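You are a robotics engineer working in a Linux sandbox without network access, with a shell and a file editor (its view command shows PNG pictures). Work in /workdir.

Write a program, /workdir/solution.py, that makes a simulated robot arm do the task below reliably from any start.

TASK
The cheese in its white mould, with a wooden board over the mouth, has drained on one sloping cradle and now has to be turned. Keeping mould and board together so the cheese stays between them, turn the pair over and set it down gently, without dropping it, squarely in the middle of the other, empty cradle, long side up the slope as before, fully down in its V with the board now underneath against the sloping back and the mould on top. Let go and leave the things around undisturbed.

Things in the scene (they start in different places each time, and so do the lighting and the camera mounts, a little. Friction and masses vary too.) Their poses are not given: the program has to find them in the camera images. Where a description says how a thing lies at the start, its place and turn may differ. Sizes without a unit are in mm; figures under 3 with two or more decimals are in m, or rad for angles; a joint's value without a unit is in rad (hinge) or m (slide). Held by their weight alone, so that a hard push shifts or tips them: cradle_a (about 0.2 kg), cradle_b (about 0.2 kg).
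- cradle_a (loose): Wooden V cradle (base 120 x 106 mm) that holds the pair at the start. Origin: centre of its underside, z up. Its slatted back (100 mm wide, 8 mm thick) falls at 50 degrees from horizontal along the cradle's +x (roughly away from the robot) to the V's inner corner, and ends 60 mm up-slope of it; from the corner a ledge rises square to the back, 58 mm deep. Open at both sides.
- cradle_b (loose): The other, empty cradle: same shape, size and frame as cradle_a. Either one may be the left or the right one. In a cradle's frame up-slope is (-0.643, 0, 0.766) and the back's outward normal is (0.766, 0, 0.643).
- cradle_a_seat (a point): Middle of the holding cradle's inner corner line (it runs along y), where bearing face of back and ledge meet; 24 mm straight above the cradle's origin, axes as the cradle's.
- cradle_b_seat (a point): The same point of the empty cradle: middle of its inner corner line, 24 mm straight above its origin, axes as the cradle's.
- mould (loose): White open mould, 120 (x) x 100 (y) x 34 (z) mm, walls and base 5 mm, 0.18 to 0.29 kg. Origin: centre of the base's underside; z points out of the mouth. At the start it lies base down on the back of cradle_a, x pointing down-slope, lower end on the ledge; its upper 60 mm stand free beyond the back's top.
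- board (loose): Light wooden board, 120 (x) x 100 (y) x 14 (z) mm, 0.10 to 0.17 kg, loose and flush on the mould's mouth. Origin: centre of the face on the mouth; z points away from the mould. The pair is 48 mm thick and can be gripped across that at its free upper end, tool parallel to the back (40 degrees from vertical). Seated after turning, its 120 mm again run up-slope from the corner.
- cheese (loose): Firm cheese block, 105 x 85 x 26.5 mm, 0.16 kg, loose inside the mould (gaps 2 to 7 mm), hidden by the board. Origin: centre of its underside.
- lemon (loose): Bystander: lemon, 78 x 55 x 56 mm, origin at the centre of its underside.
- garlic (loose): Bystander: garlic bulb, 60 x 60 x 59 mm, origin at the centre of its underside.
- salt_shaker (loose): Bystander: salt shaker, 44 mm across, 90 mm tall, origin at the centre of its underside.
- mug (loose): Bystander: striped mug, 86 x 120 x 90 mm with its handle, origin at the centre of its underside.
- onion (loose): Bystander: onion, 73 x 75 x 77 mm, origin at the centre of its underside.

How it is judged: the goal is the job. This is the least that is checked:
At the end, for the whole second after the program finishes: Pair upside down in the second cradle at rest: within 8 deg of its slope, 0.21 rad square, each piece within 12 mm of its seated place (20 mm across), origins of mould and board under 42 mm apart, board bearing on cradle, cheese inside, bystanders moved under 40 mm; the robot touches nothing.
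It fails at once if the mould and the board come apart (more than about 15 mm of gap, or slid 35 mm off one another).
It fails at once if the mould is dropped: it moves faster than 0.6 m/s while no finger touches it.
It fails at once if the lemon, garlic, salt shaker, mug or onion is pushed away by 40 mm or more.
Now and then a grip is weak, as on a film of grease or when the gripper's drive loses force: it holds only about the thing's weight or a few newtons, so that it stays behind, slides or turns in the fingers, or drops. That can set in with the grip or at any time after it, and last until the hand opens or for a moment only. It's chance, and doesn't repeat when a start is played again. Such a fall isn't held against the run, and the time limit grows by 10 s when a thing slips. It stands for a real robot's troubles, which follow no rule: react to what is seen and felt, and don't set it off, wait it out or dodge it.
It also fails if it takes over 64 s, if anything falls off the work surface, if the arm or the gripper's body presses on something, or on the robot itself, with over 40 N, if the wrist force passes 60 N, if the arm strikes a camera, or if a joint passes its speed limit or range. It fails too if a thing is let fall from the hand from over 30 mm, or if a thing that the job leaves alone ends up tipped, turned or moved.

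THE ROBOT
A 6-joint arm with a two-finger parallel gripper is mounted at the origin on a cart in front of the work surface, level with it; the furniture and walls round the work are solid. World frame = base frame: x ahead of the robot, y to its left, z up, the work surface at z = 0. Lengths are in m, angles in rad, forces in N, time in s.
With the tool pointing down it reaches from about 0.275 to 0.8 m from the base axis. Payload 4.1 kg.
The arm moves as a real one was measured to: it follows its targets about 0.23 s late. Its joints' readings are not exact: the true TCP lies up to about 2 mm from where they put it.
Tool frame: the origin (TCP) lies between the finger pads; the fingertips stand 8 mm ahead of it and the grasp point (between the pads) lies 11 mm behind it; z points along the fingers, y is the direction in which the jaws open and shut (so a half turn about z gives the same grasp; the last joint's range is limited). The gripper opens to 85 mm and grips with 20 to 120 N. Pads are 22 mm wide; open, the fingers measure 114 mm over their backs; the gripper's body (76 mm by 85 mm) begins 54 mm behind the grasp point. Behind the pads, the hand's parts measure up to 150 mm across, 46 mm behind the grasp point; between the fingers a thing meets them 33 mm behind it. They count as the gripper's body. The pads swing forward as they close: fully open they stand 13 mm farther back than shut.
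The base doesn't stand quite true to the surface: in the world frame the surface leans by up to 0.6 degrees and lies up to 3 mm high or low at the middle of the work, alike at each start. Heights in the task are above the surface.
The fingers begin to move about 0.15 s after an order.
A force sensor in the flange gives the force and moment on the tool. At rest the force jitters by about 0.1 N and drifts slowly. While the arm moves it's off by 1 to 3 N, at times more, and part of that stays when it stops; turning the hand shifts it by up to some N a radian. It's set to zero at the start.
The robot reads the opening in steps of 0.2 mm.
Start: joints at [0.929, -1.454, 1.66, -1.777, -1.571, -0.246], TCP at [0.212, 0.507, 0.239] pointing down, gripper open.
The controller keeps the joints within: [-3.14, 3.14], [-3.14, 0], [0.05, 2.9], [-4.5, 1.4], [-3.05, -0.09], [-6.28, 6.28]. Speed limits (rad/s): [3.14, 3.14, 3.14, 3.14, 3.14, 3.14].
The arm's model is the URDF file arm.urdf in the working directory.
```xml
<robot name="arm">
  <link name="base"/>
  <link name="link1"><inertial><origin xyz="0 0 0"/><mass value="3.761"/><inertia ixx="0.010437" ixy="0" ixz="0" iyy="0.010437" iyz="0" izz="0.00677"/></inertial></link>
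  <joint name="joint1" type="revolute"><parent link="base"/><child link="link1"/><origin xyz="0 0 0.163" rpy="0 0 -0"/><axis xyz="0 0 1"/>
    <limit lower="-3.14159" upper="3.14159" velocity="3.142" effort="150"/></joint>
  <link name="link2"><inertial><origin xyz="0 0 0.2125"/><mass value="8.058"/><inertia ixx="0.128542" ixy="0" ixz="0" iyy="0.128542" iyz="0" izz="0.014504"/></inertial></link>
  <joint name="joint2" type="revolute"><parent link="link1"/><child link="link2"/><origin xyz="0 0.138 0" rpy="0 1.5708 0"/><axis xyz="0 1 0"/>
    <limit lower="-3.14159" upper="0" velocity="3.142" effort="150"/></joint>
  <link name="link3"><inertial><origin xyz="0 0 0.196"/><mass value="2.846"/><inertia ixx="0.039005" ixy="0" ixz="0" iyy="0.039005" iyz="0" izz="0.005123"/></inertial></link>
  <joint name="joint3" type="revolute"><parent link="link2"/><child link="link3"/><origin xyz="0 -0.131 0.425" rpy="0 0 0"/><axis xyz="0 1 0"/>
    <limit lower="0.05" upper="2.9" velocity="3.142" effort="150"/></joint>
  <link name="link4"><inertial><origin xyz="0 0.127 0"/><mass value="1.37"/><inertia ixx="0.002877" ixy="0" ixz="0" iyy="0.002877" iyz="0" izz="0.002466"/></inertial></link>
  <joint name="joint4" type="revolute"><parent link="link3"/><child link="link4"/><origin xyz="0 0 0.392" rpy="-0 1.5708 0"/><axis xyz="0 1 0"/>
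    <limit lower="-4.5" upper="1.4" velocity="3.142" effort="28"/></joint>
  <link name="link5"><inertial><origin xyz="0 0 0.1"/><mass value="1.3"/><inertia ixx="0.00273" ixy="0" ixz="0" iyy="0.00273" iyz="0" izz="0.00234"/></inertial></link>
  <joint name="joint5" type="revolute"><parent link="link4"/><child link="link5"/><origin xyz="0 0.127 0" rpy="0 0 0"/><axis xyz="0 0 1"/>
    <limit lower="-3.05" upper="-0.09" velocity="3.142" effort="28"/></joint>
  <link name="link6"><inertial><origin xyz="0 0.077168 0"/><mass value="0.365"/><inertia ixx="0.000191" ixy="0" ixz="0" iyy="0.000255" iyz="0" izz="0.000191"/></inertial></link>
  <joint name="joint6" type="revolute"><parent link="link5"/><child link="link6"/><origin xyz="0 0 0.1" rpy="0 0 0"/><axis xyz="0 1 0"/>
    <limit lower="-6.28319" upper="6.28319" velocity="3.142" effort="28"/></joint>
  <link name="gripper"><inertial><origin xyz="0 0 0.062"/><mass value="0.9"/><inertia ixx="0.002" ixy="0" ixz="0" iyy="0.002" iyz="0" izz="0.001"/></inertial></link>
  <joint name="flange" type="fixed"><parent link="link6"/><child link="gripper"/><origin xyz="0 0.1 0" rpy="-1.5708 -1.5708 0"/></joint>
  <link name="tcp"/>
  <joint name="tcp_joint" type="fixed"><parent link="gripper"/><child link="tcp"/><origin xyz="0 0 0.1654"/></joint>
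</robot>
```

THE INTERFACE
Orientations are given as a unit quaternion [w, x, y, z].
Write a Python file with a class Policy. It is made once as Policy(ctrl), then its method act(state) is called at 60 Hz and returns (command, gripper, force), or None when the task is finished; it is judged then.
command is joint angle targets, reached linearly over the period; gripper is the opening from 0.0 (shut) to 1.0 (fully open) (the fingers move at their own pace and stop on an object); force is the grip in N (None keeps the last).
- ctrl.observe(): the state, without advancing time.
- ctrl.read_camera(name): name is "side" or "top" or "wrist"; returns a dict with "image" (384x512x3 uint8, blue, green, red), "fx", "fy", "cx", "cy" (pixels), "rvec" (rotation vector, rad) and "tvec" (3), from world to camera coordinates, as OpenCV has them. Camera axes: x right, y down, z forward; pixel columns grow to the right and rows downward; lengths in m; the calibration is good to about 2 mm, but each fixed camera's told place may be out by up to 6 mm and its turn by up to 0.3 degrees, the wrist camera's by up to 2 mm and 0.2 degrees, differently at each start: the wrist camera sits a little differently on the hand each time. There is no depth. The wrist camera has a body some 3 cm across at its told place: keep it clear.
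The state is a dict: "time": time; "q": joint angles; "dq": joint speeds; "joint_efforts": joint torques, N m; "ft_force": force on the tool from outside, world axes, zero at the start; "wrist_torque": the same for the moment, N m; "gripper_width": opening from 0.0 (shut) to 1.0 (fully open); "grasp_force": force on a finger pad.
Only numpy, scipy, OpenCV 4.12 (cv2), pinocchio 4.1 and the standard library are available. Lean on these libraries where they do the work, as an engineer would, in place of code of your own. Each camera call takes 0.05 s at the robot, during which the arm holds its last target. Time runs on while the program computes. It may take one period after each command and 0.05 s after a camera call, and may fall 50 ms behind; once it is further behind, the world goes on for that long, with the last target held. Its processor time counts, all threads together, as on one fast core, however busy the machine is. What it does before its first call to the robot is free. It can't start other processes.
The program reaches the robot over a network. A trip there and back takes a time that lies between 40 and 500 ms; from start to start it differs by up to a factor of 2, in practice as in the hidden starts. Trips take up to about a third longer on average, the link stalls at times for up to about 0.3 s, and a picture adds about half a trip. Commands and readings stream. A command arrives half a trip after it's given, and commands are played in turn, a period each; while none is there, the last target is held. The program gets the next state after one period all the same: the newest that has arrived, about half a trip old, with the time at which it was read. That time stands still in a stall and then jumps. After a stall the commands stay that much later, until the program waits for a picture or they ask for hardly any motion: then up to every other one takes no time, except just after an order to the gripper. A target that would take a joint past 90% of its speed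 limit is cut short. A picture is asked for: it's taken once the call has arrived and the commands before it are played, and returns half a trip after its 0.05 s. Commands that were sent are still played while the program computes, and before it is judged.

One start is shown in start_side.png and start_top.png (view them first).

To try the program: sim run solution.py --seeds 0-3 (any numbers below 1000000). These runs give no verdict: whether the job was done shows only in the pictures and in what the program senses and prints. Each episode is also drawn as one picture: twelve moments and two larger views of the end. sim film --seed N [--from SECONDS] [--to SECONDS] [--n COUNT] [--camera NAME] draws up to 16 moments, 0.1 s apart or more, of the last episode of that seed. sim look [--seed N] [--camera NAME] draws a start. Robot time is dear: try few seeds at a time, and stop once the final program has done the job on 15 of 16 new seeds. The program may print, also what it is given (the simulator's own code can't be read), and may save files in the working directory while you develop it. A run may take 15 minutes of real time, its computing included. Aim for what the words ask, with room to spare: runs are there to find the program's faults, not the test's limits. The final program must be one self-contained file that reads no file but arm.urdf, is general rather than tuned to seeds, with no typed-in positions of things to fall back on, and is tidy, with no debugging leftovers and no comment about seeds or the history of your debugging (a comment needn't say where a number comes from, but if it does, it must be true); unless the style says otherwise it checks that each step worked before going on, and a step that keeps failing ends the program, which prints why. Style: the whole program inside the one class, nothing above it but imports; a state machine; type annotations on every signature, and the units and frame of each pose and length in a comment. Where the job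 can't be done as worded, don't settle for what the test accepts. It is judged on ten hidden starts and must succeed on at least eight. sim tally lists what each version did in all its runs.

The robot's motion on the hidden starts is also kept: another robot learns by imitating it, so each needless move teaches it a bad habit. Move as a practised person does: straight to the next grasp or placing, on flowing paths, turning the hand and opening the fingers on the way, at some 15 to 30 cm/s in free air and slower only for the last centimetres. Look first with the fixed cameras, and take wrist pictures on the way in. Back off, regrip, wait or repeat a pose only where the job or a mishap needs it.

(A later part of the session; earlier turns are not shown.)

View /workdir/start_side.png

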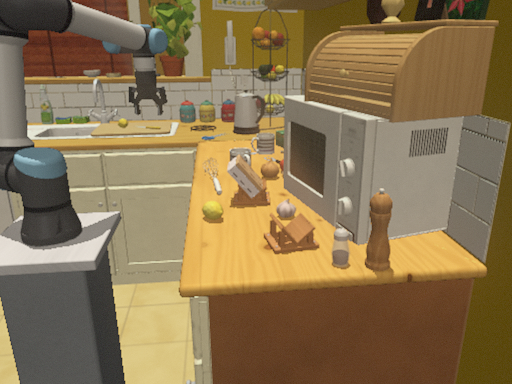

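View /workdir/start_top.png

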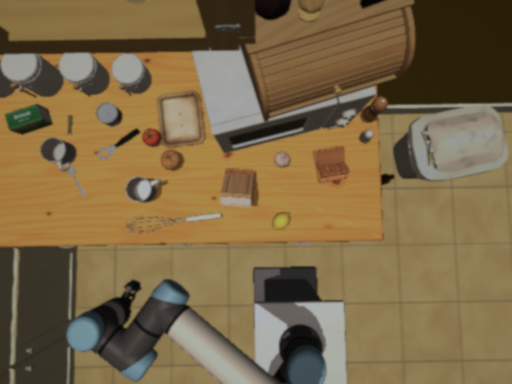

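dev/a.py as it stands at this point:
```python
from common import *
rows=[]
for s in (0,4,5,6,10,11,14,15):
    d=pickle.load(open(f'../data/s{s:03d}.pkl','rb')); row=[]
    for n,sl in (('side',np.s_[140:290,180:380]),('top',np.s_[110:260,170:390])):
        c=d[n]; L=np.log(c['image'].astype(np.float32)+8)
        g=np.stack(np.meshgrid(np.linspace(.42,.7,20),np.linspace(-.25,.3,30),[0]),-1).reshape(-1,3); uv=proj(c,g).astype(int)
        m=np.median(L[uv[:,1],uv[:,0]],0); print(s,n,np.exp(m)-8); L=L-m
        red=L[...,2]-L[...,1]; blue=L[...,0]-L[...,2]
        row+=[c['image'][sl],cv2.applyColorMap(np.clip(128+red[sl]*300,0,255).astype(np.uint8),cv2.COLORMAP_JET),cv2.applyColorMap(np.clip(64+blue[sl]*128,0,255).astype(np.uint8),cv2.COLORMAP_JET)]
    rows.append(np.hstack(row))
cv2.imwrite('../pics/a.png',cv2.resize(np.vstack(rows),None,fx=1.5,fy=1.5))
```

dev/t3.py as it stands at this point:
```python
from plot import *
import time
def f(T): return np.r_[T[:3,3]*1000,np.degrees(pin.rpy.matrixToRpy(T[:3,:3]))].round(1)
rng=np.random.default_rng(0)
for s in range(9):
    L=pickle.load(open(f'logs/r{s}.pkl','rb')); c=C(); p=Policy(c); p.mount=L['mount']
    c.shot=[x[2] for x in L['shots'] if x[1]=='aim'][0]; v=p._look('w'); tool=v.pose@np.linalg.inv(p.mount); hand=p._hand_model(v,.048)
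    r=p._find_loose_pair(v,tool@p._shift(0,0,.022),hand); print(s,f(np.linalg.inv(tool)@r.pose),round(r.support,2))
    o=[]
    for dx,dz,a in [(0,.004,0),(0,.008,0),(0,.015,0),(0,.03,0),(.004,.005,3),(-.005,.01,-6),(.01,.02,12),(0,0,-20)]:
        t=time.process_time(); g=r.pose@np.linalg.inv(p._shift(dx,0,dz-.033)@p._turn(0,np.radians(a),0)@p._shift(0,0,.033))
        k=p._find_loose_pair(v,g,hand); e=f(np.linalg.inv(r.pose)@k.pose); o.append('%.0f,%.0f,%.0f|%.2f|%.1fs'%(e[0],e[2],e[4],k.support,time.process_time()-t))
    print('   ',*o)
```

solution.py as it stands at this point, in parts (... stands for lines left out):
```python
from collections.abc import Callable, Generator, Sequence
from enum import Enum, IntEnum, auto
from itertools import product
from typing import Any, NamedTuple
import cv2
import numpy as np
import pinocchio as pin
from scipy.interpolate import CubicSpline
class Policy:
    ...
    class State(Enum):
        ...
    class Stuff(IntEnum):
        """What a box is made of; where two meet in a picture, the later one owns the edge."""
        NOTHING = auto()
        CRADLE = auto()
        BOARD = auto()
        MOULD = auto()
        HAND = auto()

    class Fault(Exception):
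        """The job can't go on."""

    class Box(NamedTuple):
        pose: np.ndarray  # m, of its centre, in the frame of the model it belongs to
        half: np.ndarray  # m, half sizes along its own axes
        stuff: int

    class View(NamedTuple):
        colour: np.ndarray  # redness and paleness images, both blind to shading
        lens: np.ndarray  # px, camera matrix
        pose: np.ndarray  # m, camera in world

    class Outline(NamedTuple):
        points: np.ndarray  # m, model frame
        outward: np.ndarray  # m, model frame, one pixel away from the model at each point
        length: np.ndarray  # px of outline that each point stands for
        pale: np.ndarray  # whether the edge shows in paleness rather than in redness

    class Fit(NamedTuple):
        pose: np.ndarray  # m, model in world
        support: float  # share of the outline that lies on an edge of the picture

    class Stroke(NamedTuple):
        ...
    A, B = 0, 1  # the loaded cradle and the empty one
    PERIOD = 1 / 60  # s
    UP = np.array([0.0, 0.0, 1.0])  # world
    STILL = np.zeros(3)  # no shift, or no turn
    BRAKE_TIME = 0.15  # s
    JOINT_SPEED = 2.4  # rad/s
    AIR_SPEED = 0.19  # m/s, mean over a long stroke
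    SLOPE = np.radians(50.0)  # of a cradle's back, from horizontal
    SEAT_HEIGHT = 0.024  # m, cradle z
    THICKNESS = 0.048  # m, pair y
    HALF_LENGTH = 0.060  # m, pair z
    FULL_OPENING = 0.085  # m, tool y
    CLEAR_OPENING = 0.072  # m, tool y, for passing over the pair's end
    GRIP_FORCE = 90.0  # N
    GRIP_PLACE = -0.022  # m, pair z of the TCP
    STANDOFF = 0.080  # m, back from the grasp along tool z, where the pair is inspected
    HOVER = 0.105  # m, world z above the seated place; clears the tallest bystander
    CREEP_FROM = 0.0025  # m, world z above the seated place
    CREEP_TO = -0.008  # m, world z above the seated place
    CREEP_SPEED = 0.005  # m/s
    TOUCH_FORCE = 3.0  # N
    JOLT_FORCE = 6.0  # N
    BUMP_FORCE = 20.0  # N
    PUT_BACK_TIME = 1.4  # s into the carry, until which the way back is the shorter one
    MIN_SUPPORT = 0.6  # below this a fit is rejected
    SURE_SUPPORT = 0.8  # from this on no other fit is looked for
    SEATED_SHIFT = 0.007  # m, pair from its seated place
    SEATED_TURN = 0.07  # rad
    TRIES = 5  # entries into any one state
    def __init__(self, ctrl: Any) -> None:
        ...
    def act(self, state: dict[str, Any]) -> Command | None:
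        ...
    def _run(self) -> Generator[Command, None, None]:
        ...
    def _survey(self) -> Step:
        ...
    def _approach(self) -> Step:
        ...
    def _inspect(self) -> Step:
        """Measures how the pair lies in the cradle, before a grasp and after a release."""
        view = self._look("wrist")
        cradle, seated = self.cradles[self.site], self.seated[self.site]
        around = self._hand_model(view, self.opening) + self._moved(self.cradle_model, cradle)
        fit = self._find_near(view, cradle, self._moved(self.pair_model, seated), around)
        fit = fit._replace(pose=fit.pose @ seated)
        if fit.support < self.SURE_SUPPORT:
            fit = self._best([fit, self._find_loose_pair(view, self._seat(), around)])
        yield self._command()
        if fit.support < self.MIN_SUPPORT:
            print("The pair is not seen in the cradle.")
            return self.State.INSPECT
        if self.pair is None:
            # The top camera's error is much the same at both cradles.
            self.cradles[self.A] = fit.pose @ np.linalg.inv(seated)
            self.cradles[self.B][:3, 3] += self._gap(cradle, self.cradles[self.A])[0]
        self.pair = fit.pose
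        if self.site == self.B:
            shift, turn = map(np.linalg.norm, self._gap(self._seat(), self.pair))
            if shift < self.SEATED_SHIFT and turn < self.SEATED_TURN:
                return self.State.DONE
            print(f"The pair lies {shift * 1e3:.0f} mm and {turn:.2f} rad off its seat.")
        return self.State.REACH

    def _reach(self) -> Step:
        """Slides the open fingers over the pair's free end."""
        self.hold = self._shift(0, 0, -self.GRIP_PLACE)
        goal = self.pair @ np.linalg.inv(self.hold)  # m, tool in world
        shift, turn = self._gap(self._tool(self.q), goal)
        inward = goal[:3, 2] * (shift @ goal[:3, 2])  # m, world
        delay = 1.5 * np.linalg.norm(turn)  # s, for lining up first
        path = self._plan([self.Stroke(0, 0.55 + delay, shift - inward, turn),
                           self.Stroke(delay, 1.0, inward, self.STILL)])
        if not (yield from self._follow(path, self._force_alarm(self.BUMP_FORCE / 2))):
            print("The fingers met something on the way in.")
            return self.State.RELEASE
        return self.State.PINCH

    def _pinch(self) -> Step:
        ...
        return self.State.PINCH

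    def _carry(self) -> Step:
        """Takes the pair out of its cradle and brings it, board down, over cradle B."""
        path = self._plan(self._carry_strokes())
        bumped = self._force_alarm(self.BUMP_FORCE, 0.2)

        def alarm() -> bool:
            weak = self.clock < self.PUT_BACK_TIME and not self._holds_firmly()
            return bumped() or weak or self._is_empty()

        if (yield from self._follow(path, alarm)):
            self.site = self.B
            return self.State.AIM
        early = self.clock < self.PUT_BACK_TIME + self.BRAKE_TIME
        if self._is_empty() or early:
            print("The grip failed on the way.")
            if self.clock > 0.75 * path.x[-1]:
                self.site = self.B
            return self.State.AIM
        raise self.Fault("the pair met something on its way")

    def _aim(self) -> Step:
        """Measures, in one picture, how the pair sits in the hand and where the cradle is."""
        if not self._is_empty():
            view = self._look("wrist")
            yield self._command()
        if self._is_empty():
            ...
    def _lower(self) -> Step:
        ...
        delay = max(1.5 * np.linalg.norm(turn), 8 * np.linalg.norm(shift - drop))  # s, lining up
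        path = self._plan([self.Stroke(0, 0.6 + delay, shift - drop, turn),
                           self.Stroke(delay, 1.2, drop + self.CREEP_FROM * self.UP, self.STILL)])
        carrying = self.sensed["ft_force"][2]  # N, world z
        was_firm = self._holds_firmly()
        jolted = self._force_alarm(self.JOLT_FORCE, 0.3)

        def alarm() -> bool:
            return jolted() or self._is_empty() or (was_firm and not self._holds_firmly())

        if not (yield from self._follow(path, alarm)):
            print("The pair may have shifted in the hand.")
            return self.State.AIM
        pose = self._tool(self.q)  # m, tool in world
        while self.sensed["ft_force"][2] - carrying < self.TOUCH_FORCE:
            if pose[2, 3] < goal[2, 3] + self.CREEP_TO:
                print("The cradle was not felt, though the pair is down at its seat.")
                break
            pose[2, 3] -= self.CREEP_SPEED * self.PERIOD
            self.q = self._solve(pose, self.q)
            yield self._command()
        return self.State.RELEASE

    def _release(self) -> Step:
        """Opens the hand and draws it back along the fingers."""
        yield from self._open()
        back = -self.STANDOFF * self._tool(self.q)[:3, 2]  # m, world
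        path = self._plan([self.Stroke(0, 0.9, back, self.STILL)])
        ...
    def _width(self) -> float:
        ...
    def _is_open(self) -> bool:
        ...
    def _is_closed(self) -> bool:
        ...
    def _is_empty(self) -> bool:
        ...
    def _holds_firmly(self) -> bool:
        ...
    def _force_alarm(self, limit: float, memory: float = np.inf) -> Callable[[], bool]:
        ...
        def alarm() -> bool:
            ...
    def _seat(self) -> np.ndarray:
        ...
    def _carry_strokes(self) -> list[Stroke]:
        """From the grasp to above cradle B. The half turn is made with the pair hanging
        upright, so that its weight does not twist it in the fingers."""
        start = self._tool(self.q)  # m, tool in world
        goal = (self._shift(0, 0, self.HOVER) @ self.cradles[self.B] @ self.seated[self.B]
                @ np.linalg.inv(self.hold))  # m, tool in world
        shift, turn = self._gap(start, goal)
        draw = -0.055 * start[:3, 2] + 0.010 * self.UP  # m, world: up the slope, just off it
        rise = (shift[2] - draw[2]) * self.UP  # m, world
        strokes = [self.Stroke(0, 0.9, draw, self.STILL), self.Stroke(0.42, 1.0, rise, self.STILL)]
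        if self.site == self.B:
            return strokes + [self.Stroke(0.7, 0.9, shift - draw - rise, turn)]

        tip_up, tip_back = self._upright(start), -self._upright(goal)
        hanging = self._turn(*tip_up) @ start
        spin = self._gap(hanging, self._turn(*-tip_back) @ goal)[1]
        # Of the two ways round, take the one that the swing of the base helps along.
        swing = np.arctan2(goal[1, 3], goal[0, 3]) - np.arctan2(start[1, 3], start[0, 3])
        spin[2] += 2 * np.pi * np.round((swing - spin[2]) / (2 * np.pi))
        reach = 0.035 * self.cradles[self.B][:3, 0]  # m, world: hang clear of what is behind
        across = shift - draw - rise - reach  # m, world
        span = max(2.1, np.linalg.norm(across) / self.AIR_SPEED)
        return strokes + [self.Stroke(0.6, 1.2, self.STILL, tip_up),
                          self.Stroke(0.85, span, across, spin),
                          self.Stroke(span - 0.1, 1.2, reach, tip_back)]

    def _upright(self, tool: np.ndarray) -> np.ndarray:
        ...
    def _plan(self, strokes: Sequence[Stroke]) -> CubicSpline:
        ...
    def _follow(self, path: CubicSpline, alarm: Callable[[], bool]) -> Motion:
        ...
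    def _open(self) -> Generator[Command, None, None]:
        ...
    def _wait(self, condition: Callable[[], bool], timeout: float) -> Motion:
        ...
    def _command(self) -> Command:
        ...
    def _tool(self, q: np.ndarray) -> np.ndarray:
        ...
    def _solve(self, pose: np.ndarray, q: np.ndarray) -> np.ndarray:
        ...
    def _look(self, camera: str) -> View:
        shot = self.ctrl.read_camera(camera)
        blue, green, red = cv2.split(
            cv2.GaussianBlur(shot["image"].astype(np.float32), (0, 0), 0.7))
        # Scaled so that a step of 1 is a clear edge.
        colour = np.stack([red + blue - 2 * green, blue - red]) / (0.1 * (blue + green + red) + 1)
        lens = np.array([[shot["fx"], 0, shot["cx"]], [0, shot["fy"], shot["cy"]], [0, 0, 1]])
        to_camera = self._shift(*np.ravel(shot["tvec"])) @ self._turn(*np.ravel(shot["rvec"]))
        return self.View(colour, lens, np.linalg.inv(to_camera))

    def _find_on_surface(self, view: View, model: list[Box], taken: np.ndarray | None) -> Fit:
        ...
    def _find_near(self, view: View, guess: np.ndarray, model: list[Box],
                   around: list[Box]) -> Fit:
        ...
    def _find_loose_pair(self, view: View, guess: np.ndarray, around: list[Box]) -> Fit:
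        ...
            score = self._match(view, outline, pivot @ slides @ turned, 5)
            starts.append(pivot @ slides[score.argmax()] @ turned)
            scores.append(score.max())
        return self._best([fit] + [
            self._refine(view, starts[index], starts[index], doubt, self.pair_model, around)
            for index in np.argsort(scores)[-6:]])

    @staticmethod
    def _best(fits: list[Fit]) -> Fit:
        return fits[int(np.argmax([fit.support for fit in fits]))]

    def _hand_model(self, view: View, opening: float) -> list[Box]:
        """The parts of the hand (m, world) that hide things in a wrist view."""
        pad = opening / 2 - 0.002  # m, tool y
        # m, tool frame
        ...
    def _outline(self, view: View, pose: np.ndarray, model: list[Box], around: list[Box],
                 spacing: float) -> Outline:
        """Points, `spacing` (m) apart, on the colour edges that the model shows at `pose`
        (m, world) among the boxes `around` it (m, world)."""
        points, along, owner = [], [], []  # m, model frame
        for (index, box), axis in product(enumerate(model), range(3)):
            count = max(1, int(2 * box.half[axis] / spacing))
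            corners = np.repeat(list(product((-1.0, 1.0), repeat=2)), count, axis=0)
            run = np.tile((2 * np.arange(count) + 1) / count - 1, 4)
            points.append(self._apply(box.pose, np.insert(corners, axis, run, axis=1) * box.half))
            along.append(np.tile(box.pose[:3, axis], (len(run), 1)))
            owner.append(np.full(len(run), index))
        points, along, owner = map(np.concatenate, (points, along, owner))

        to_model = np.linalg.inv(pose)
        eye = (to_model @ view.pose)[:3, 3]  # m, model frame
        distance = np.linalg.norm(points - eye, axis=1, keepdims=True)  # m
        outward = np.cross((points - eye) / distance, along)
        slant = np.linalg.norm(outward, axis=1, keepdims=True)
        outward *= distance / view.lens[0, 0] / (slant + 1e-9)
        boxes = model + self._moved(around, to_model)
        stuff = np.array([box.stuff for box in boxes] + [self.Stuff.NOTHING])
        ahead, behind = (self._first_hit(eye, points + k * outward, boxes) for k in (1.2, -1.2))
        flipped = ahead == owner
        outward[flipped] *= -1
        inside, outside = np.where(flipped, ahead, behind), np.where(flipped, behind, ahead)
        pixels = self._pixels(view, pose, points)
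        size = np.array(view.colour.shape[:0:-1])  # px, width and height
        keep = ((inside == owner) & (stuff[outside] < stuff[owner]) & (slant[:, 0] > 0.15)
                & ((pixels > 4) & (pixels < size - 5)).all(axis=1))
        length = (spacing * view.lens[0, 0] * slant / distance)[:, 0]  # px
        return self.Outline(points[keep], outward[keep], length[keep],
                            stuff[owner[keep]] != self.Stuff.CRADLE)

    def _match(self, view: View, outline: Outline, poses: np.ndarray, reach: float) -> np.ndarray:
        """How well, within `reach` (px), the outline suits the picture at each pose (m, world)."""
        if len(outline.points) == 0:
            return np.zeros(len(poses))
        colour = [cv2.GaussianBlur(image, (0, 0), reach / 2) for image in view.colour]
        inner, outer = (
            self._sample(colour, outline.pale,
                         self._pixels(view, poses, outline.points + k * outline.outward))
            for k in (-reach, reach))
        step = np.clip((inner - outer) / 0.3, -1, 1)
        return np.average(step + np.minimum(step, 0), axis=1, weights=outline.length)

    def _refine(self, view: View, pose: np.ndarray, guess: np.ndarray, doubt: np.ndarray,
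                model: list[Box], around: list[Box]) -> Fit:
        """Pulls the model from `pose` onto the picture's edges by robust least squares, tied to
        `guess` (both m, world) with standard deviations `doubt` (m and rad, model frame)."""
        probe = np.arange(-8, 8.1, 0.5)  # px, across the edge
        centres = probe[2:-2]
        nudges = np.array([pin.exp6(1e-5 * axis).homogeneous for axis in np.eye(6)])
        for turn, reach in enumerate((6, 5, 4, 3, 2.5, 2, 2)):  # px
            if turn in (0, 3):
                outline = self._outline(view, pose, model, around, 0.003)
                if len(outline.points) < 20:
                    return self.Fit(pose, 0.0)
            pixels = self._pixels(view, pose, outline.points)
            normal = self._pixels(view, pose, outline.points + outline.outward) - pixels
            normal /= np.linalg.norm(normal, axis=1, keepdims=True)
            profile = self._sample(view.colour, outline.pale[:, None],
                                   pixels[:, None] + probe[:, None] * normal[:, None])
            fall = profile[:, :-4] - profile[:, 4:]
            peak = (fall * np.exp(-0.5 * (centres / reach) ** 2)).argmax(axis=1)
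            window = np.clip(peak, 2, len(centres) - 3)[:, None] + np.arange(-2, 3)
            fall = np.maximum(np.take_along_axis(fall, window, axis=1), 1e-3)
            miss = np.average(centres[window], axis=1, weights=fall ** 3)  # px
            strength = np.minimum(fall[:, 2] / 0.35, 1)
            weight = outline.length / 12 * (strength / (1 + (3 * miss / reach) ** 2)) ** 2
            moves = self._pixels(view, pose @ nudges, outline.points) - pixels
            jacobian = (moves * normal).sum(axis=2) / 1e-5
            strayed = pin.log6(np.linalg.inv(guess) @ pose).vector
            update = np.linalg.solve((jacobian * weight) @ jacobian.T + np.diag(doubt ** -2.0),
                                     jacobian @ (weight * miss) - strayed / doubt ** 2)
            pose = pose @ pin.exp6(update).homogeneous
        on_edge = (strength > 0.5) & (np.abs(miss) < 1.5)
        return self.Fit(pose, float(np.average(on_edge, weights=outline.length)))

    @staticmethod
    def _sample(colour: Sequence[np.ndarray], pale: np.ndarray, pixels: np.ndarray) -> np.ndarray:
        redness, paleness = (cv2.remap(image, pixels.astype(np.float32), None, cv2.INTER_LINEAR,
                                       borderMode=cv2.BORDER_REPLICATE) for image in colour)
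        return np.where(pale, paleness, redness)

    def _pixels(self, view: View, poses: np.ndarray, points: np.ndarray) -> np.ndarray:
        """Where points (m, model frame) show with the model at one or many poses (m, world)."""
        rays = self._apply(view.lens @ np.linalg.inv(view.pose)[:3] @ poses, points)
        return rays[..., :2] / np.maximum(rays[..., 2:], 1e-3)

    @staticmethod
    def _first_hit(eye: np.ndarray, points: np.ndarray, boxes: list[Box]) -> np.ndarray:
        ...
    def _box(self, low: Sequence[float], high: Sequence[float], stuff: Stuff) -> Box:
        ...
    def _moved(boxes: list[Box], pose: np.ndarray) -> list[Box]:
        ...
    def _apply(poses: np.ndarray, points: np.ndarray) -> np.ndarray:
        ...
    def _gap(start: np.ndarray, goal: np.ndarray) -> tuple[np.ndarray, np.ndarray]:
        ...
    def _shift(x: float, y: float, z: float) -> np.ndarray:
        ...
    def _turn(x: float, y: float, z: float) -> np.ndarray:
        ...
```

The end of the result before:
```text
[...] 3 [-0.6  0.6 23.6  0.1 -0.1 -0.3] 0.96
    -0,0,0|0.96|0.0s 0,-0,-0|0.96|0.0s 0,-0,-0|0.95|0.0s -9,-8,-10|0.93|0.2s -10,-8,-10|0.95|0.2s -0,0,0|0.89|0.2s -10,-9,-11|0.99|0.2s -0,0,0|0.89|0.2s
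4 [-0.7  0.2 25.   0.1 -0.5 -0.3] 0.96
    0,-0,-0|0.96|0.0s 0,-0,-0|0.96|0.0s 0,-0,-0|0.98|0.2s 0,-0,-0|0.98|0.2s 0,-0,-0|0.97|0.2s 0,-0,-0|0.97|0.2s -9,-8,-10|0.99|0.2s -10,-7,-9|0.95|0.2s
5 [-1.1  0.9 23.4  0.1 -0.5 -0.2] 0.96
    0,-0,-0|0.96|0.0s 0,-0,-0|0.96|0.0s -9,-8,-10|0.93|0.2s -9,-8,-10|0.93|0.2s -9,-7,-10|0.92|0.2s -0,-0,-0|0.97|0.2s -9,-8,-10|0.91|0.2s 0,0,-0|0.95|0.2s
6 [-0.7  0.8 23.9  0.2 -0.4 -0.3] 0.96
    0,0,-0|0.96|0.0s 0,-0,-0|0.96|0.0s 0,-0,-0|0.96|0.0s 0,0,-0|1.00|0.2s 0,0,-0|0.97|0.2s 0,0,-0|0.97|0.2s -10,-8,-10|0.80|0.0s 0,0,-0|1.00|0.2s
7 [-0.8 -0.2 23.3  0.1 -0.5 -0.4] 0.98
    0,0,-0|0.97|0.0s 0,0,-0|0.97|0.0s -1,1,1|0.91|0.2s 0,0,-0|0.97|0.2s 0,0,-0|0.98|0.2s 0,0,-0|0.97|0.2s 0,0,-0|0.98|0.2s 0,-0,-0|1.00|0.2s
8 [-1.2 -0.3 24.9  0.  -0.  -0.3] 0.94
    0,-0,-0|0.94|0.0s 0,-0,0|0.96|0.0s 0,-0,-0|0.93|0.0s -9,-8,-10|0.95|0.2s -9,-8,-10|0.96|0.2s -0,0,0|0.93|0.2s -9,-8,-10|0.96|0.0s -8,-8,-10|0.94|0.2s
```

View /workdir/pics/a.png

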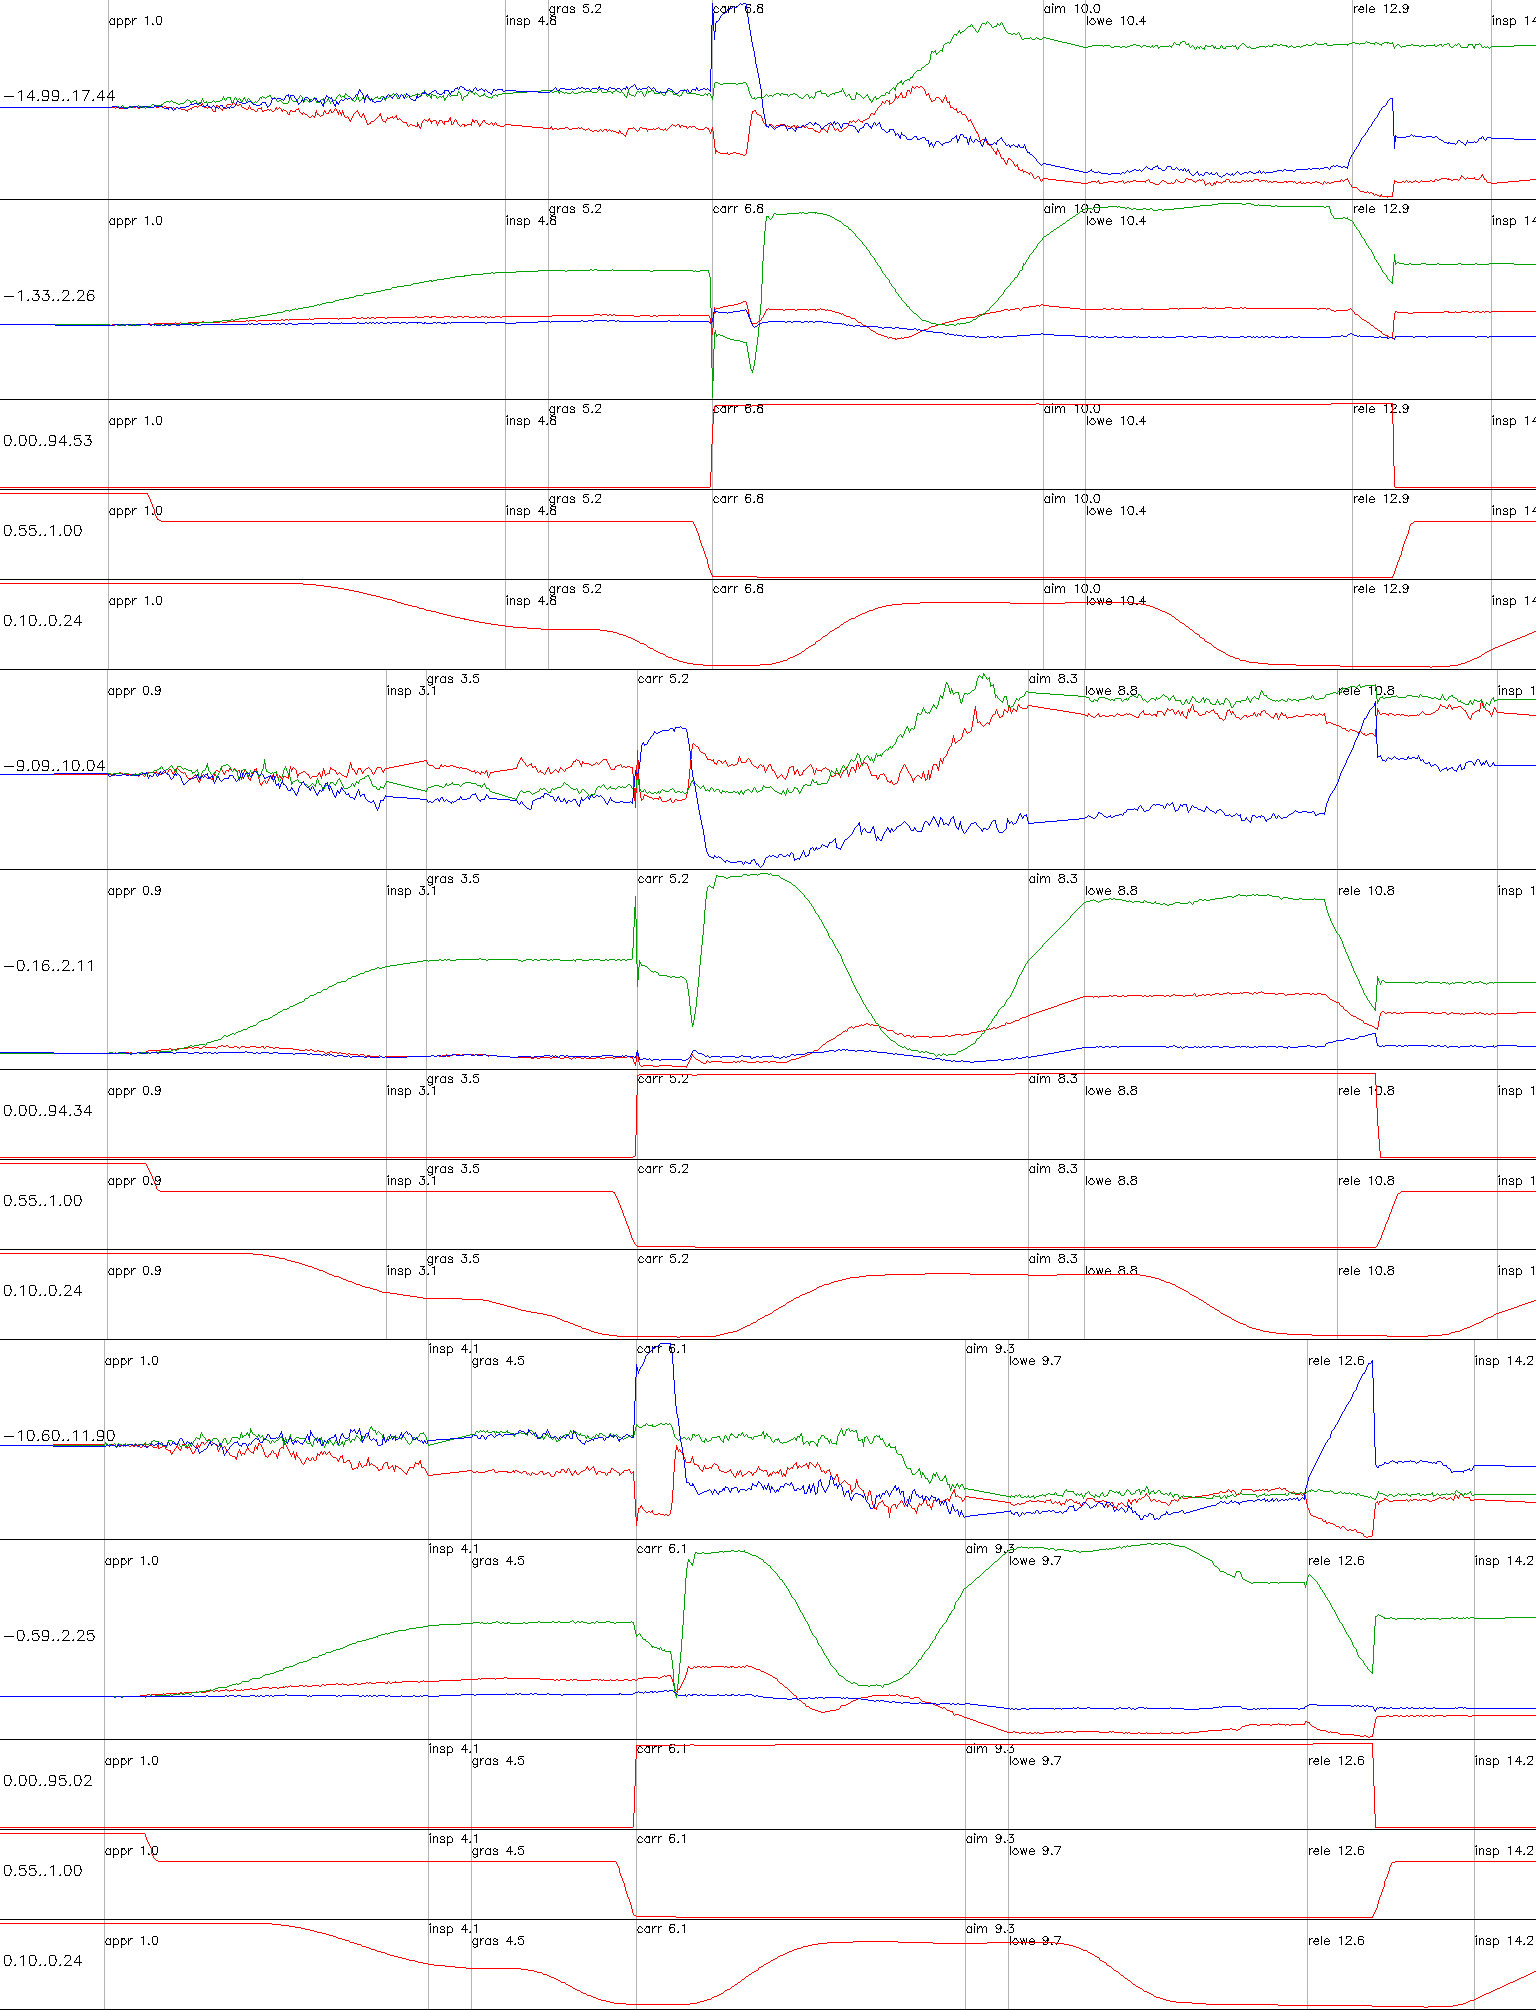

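```bash
cd /workdir; cat > dev/ed.py <<'E'
s=open('/workdir/solution.py').read()
def rep(a,b):
    global s
    assert s.count(a)==1,(a,s.count(a)); s=s.replace(a,b)
def block(a,b,new):
    global s
    i=s.index(a); j=s.index(b,i); s=s[:i]+new+s[j:]
def save(): open('/workdir/solution.py','w').write(s)
E
cd dev; python - <<'E'
from ed import *
rep('''    class Fault(''','''    class Cue(IntEnum):
        """The image in which an edge shows. Redness and paleness are blind to shadows."""
        REDNESS = 0  # falls from a cradle outwards
        PALENESS = 1  # falls from the mould or the board outwards
        BRIGHTNESS = 2  # changes either way where two faces of the pair meet

    class Fault(''')
rep("        colour: np.ndarray  # redness and paleness images, both blind to shading","        cues: list[np.ndarray]  # one image for each Cue, scaled so that a step of 1 is plain")
rep("        pale: np.ndarray  # whether the edge shows in paleness rather than in redness","        cue: np.ndarray  # the Cue of each point")
block("        # Scaled so that a step","        lens = ",'''        total = blue + green + red + 10
        cues = [10 * (red + blue - 2 * green) / total, 10 * (blue - red) / total,
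                2.5 * np.log(total)]
''')
rep("self.View(colour,","self.View(cues,")
block('        """Points, `spacing`','        distance = np.linalg.norm(points','''        """Points, `spacing` (m) apart, on the edges that the model shows at `pose` (m, world)
        among the boxes `around` it (m, world)."""
        to_model = np.linalg.inv(pose)
        eye = (to_model @ view.pose)[:3, 3]  # m, model frame
        points, along, owner, crease = [], [], [], []  # m, model frame
        for (index, box), axis in product(enumerate(model), range(3)):
            count = max(1, int(2 * box.half[axis] / spacing))
            corners = np.repeat(list(product((-1.0, 1.0), repeat=2)), count, axis=0)
            run = np.tile((2 * np.arange(count) + 1) / count - 1, 4)
            points.append(self._apply(box.pose, np.insert(corners, axis, run, axis=1) * box.half))
            along.append(np.tile(box.pose[:3, axis], (len(run), 1)))
            owner.append(np.full(len(run), index))
            eye_in_box = (eye - box.pose[:3, 3]) @ box.pose[:3, :3] / box.half  # in half sizes
            crease.append((corners * np.delete(eye_in_box, axis) > 1).all(axis=1))
        points, along, owner, crease = map(np.concatenate, (points, along, owner, crease))

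''')
block("        pixels = self._pixels(view, pose, points)","    def _match(",'''        of_pair = stuff[owner] != self.Stuff.CRADLE
        crease &= of_pair & (outside == owner)
        cue = np.select([crease, of_pair], [self.Cue.BRIGHTNESS, self.Cue.PALENESS],
                        self.Cue.REDNESS)
        pixels = self._pixels(view, pose, points)
        size = np.array(view.cues[0].shape[::-1])  # px, width and height
        keep = ((inside == owner) & (crease | (stuff[outside] < stuff[owner]))
                & (slant[:, 0] > 0.15) & ((pixels > 4) & (pixels < size - 5)).all(axis=1))
        length = (spacing * view.lens[0, 0] * slant / distance)[:, 0]  # px
        return self.Outline(points[keep], outward[keep], length[keep], cue[keep])

''')
block("        colour = [cv2.Gauss","        return np.average(step",'''        cues = [cv2.GaussianBlur(image, (0, 0), reach / 2) for image in view.cues]
        inner, outer = (self._pixels(view, poses, outline.points + k * outline.outward)
                        for k in (-reach, reach))
        step = np.clip(self._fall(cues, outline.cue, inner, outer) / 0.3, -1, 1)
''')
rep("        probe = np.arange(-8, 8.1, 0.5)  # px, across the edge\n        centres = probe[2:-2]\n","        offsets = np.arange(-7, 7.1, 0.5)  # px, across the edge\n")
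block("            profile = self._sample(","            strength = ",'''            probes = pixels[:, None] + offsets[:, None] * normal[:, None]
            fall = self._fall(view.cues, outline.cue[:, None],
                              probes - normal[:, None], probes + normal[:, None])
            peak = (fall * np.exp(-0.5 * (offsets / reach) ** 2)).argmax(axis=1)
            window = np.clip(peak, 2, len(offsets) - 3)[:, None] + np.arange(-2, 3)
            fall = np.maximum(np.take_along_axis(fall, window, axis=1), 1e-3)
            miss = np.average(offsets[window], axis=1, weights=fall ** 3)  # px
''')
block("    @staticmethod\n    def _sample(","    def _pixels(",'''    def _fall(self, cues: list[np.ndarray], cue: np.ndarray, inner: np.ndarray,
              outer: np.ndarray) -> np.ndarray:
        """By how much each point's cue falls from the inner pixels to the outer ones."""
        maps = inner.astype(np.float32), outer.astype(np.float32)
        falls = [np.subtract(*(cv2.remap(image, pixels, None, cv2.INTER_LINEAR,
                                         borderMode=cv2.BORDER_REPLICATE) for pixels in maps))
                 for image in cues]
        falls[self.Cue.BRIGHTNESS] = np.abs(falls[self.Cue.BRIGHTNESS])
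        return np.choose(cue, falls)

''')
rep("for turn, reach in enumerate((6, 5, 4, 3, 2.5, 2, 2)):  # px\n            if turn in","for sweep, reach in enumerate((6, 5, 4, 3, 2.5, 2, 2)):  # px\n            if sweep in")
# lift-off
block("        draw = -0.055","        if self.site == self.B:\n            return strokes",'''        unload = 0.004 * self.UP  # m, world: off both faces of the V
        draw = -0.055 * start[:3, 2] + 0.005 * self.UP  # m, world: up the slope
        rise = (shift - unload - draw)[2] * self.UP  # m, world
        across = shift - unload - draw - rise  # m, world
        strokes = [self.Stroke(0, 0.3, unload, self.STILL), self.Stroke(0, 0.9, draw, self.STILL),
                   self.Stroke(0.42, 1.0, rise, self.STILL)]
''')
rep("self.Stroke(0.7, 0.9, shift - draw - rise, turn)","self.Stroke(0.7, 0.9, across, turn)")
rep("        across = shift - draw - rise - reach  # m, world\n","")
rep("span, across, spin)","span, across - reach, spin)")
rep("        goal = self.pair @ np.linalg.inv(self.hold)  # m, tool in world\n","        # m, tool in world; a touch high, since the closing pads swing forward into the V\n        goal = self._shift(0, 0, 0.001) @ self.pair @ np.linalg.inv(self.hold)\n")
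rep("        bumped = self._force_alarm(self.BUMP_FORCE, 0.2)\n","        bumped = self._force_alarm(self.BUMP_FORCE, 0.2)\n")
block("        def alarm() -> bool:\n            weak","    def _aim(",'''        def alarm() -> bool:
            # Early on, the wrist force jumps as the hand takes over the pair's weight.
            early, bump = self.clock < self.PUT_BACK_TIME, bumped()
            return not self._holds_firmly() if early else bump or self._is_empty()

        if (yield from self._follow(path, alarm)):
            self.site = self.B
            return self.State.AIM
        if self.clock > self.PUT_BACK_TIME + self.BRAKE_TIME / 2 and not self._is_empty():
            raise self.Fault("the pair met something on its way")
        print("The grip failed on the way.")
        if self.clock > 0.75 * path.x[-1]:
            self.site = self.B
        return self.State.AIM

''')
save()
E
OMP_NUM_THREADS=1 python t3.py; cd ..; python dev/paths.py | cut -c1-170 | head -8
```

```text
0 [-1.3  1.2 23.9  0.1 -1.  -0.3] 0.94
    0,-0,0|0.94|0.0s 0,-0,-0|0.94|0.0s 0,-0,-0|0.93|0.0s 0,0,0|0.94|0.2s -10,-8,-9|0.86|0.2s 0,-0,0|0.94|0.2s -12,-11,-12|0.82|0.0s 0,0,0|0.94|0.3s
1 [-0.3 -0.8 24.4 -0.  -0.6 -0.2] 0.94
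    -0,-0,-0|0.94|0.0s -0,-0,-0|0.94|0.0s -0,-0,-0|0.94|0.0s -0,-0,-0|0.94|0.3s -9,-7,-9|0.91|0.2s -0,-0,-0|0.94|0.2s -12,-10,-12|0.91|0.0s -0,0,0|0.94|0.2s
2 [-0.6  0.4 25.4  0.1 -0.4 -0. ] 0.96
    -0,0,-0|0.96|0.0s -0,0,-0|0.96|0.0s -0,0,0|0.96|0.2s -0,0,0|0.96|0.2s -0,0,0|0.96|0.3s -0,0,-0|0.96|0.2s -0,0,0|0.96|0.2s 0,-0,-0|0.96|0.3s
3 [-0.4  0.5 23.5  0.  -0.4 -0.3] 0.95
    -0,0,0|0.95|0.0s 0,-0,0|0.95|0.0s -0,-0,-0|0.94|0.0s -0,0,0|0.95|0.2s -10,-8,-10|0.99|0.2s -0,0,0|0.95|0.2s -10,-8,-10|0.88|0.0s -0,0,0|0.95|0.3s
4 [-0.7  0.2 24.9  0.1 -0.6 -0.2] 0.97
    0,0,0|0.96|0.0s 0,-0,0|0.96|0.0s -9,-8,-9|0.99|0.2s -9,-8,-9|0.99|0.2s -9,-8,-9|0.99|0.2s 0,0,0|0.97|0.2s -9,-7,-9|0.99|0.2s 0,0,0|0.96|0.3s
5 [-1.   0.9 23.4  0.  -0.7 -0.1] 0.95
    -0,-0,-0|0.95|0.0s -0,-0,-0|0.95|0.0s -0,-0,-0|0.95|0.0s -0,-0,-0|0.96|0.2s -10,-8,-9|0.93|0.3s -0,0,0|0.96|0.2s -12,-11,-12|0.86|0.0s -0,-0,-0|0.96|0.2s
6 [-0.7  0.7 24.   0.2 -0.5 -0.2] 0.98
    0,-0,0|0.97|0.0s 0,-0,-0|0.97|0.0s 0,0,0|0.97|0.2s 0,-0,0|0.97|0.2s 0,0,0|0.97|0.2s 0,-0,0|0.97|0.2s -10,-8,-10|0.82|0.0s 0,0,0|0.97|0.3s
7 [-0.7 -0.3 23.3  0.1 -0.6 -0.3] 0.98
    0,0,0|0.98|0.0s 0,-0,-0|0.98|0.0s 0,0,0|0.98|0.2s 0,-0,0|0.98|0.2s 0,0,0|0.98|0.2s 0,0,0|0.98|0.2s 0,0,0|0.98|0.2s 0,0,0|0.98|0.3s
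8 [-0.7 -0.3 24.6  0.  -0.6 -0.3] 0.92
    -0,0,0|0.93|0.0s -0,-0,0|0.92|0.0s -0,-0,0|0.92|0.0s -9,-7,-9|0.97|0.2s -9,-7,-9|0.97|0.2s -9,-7,-9|0.93|0.2s -9,-8,-9|0.97|0.0s -9,-7,-9|0.96|0.3s
ERR AttributeError("'Policy' object has no attribute '_grasp'") [0.5618 0.1116] [ 0.6835 -0.1381]
ERR AttributeError("'Policy' object has no attribute '_grasp'") [ 0.5178 -0.1856] [0.5484 0.2112]
ERR AttributeError("'Policy' object has no attribute '_grasp'") [0.584 0.131] [ 0.4903 -0.0497]
ERR AttributeError("'Policy' object has no attribute '_grasp'") [ 0.4707 -0.0602] [0.5615 0.1031]
ERR AttributeError("'Policy' object has no attribute '_grasp'") [0.5823 0.199 ] [ 0.5726 -0.1456]
ERR AttributeError("'Policy' object has no attribute '_grasp'") [ 0.5628 -0.2106] [0.5998 0.2057]
ERR AttributeError("'Policy' object has no attribute '_grasp'") [0.5822 0.1854] [ 0.6434 -0.184 ]
ERR AttributeError("'Policy' object has no attribute '_grasp'") [ 0.4826 -0.0671] [0.6328 0.3274]
```

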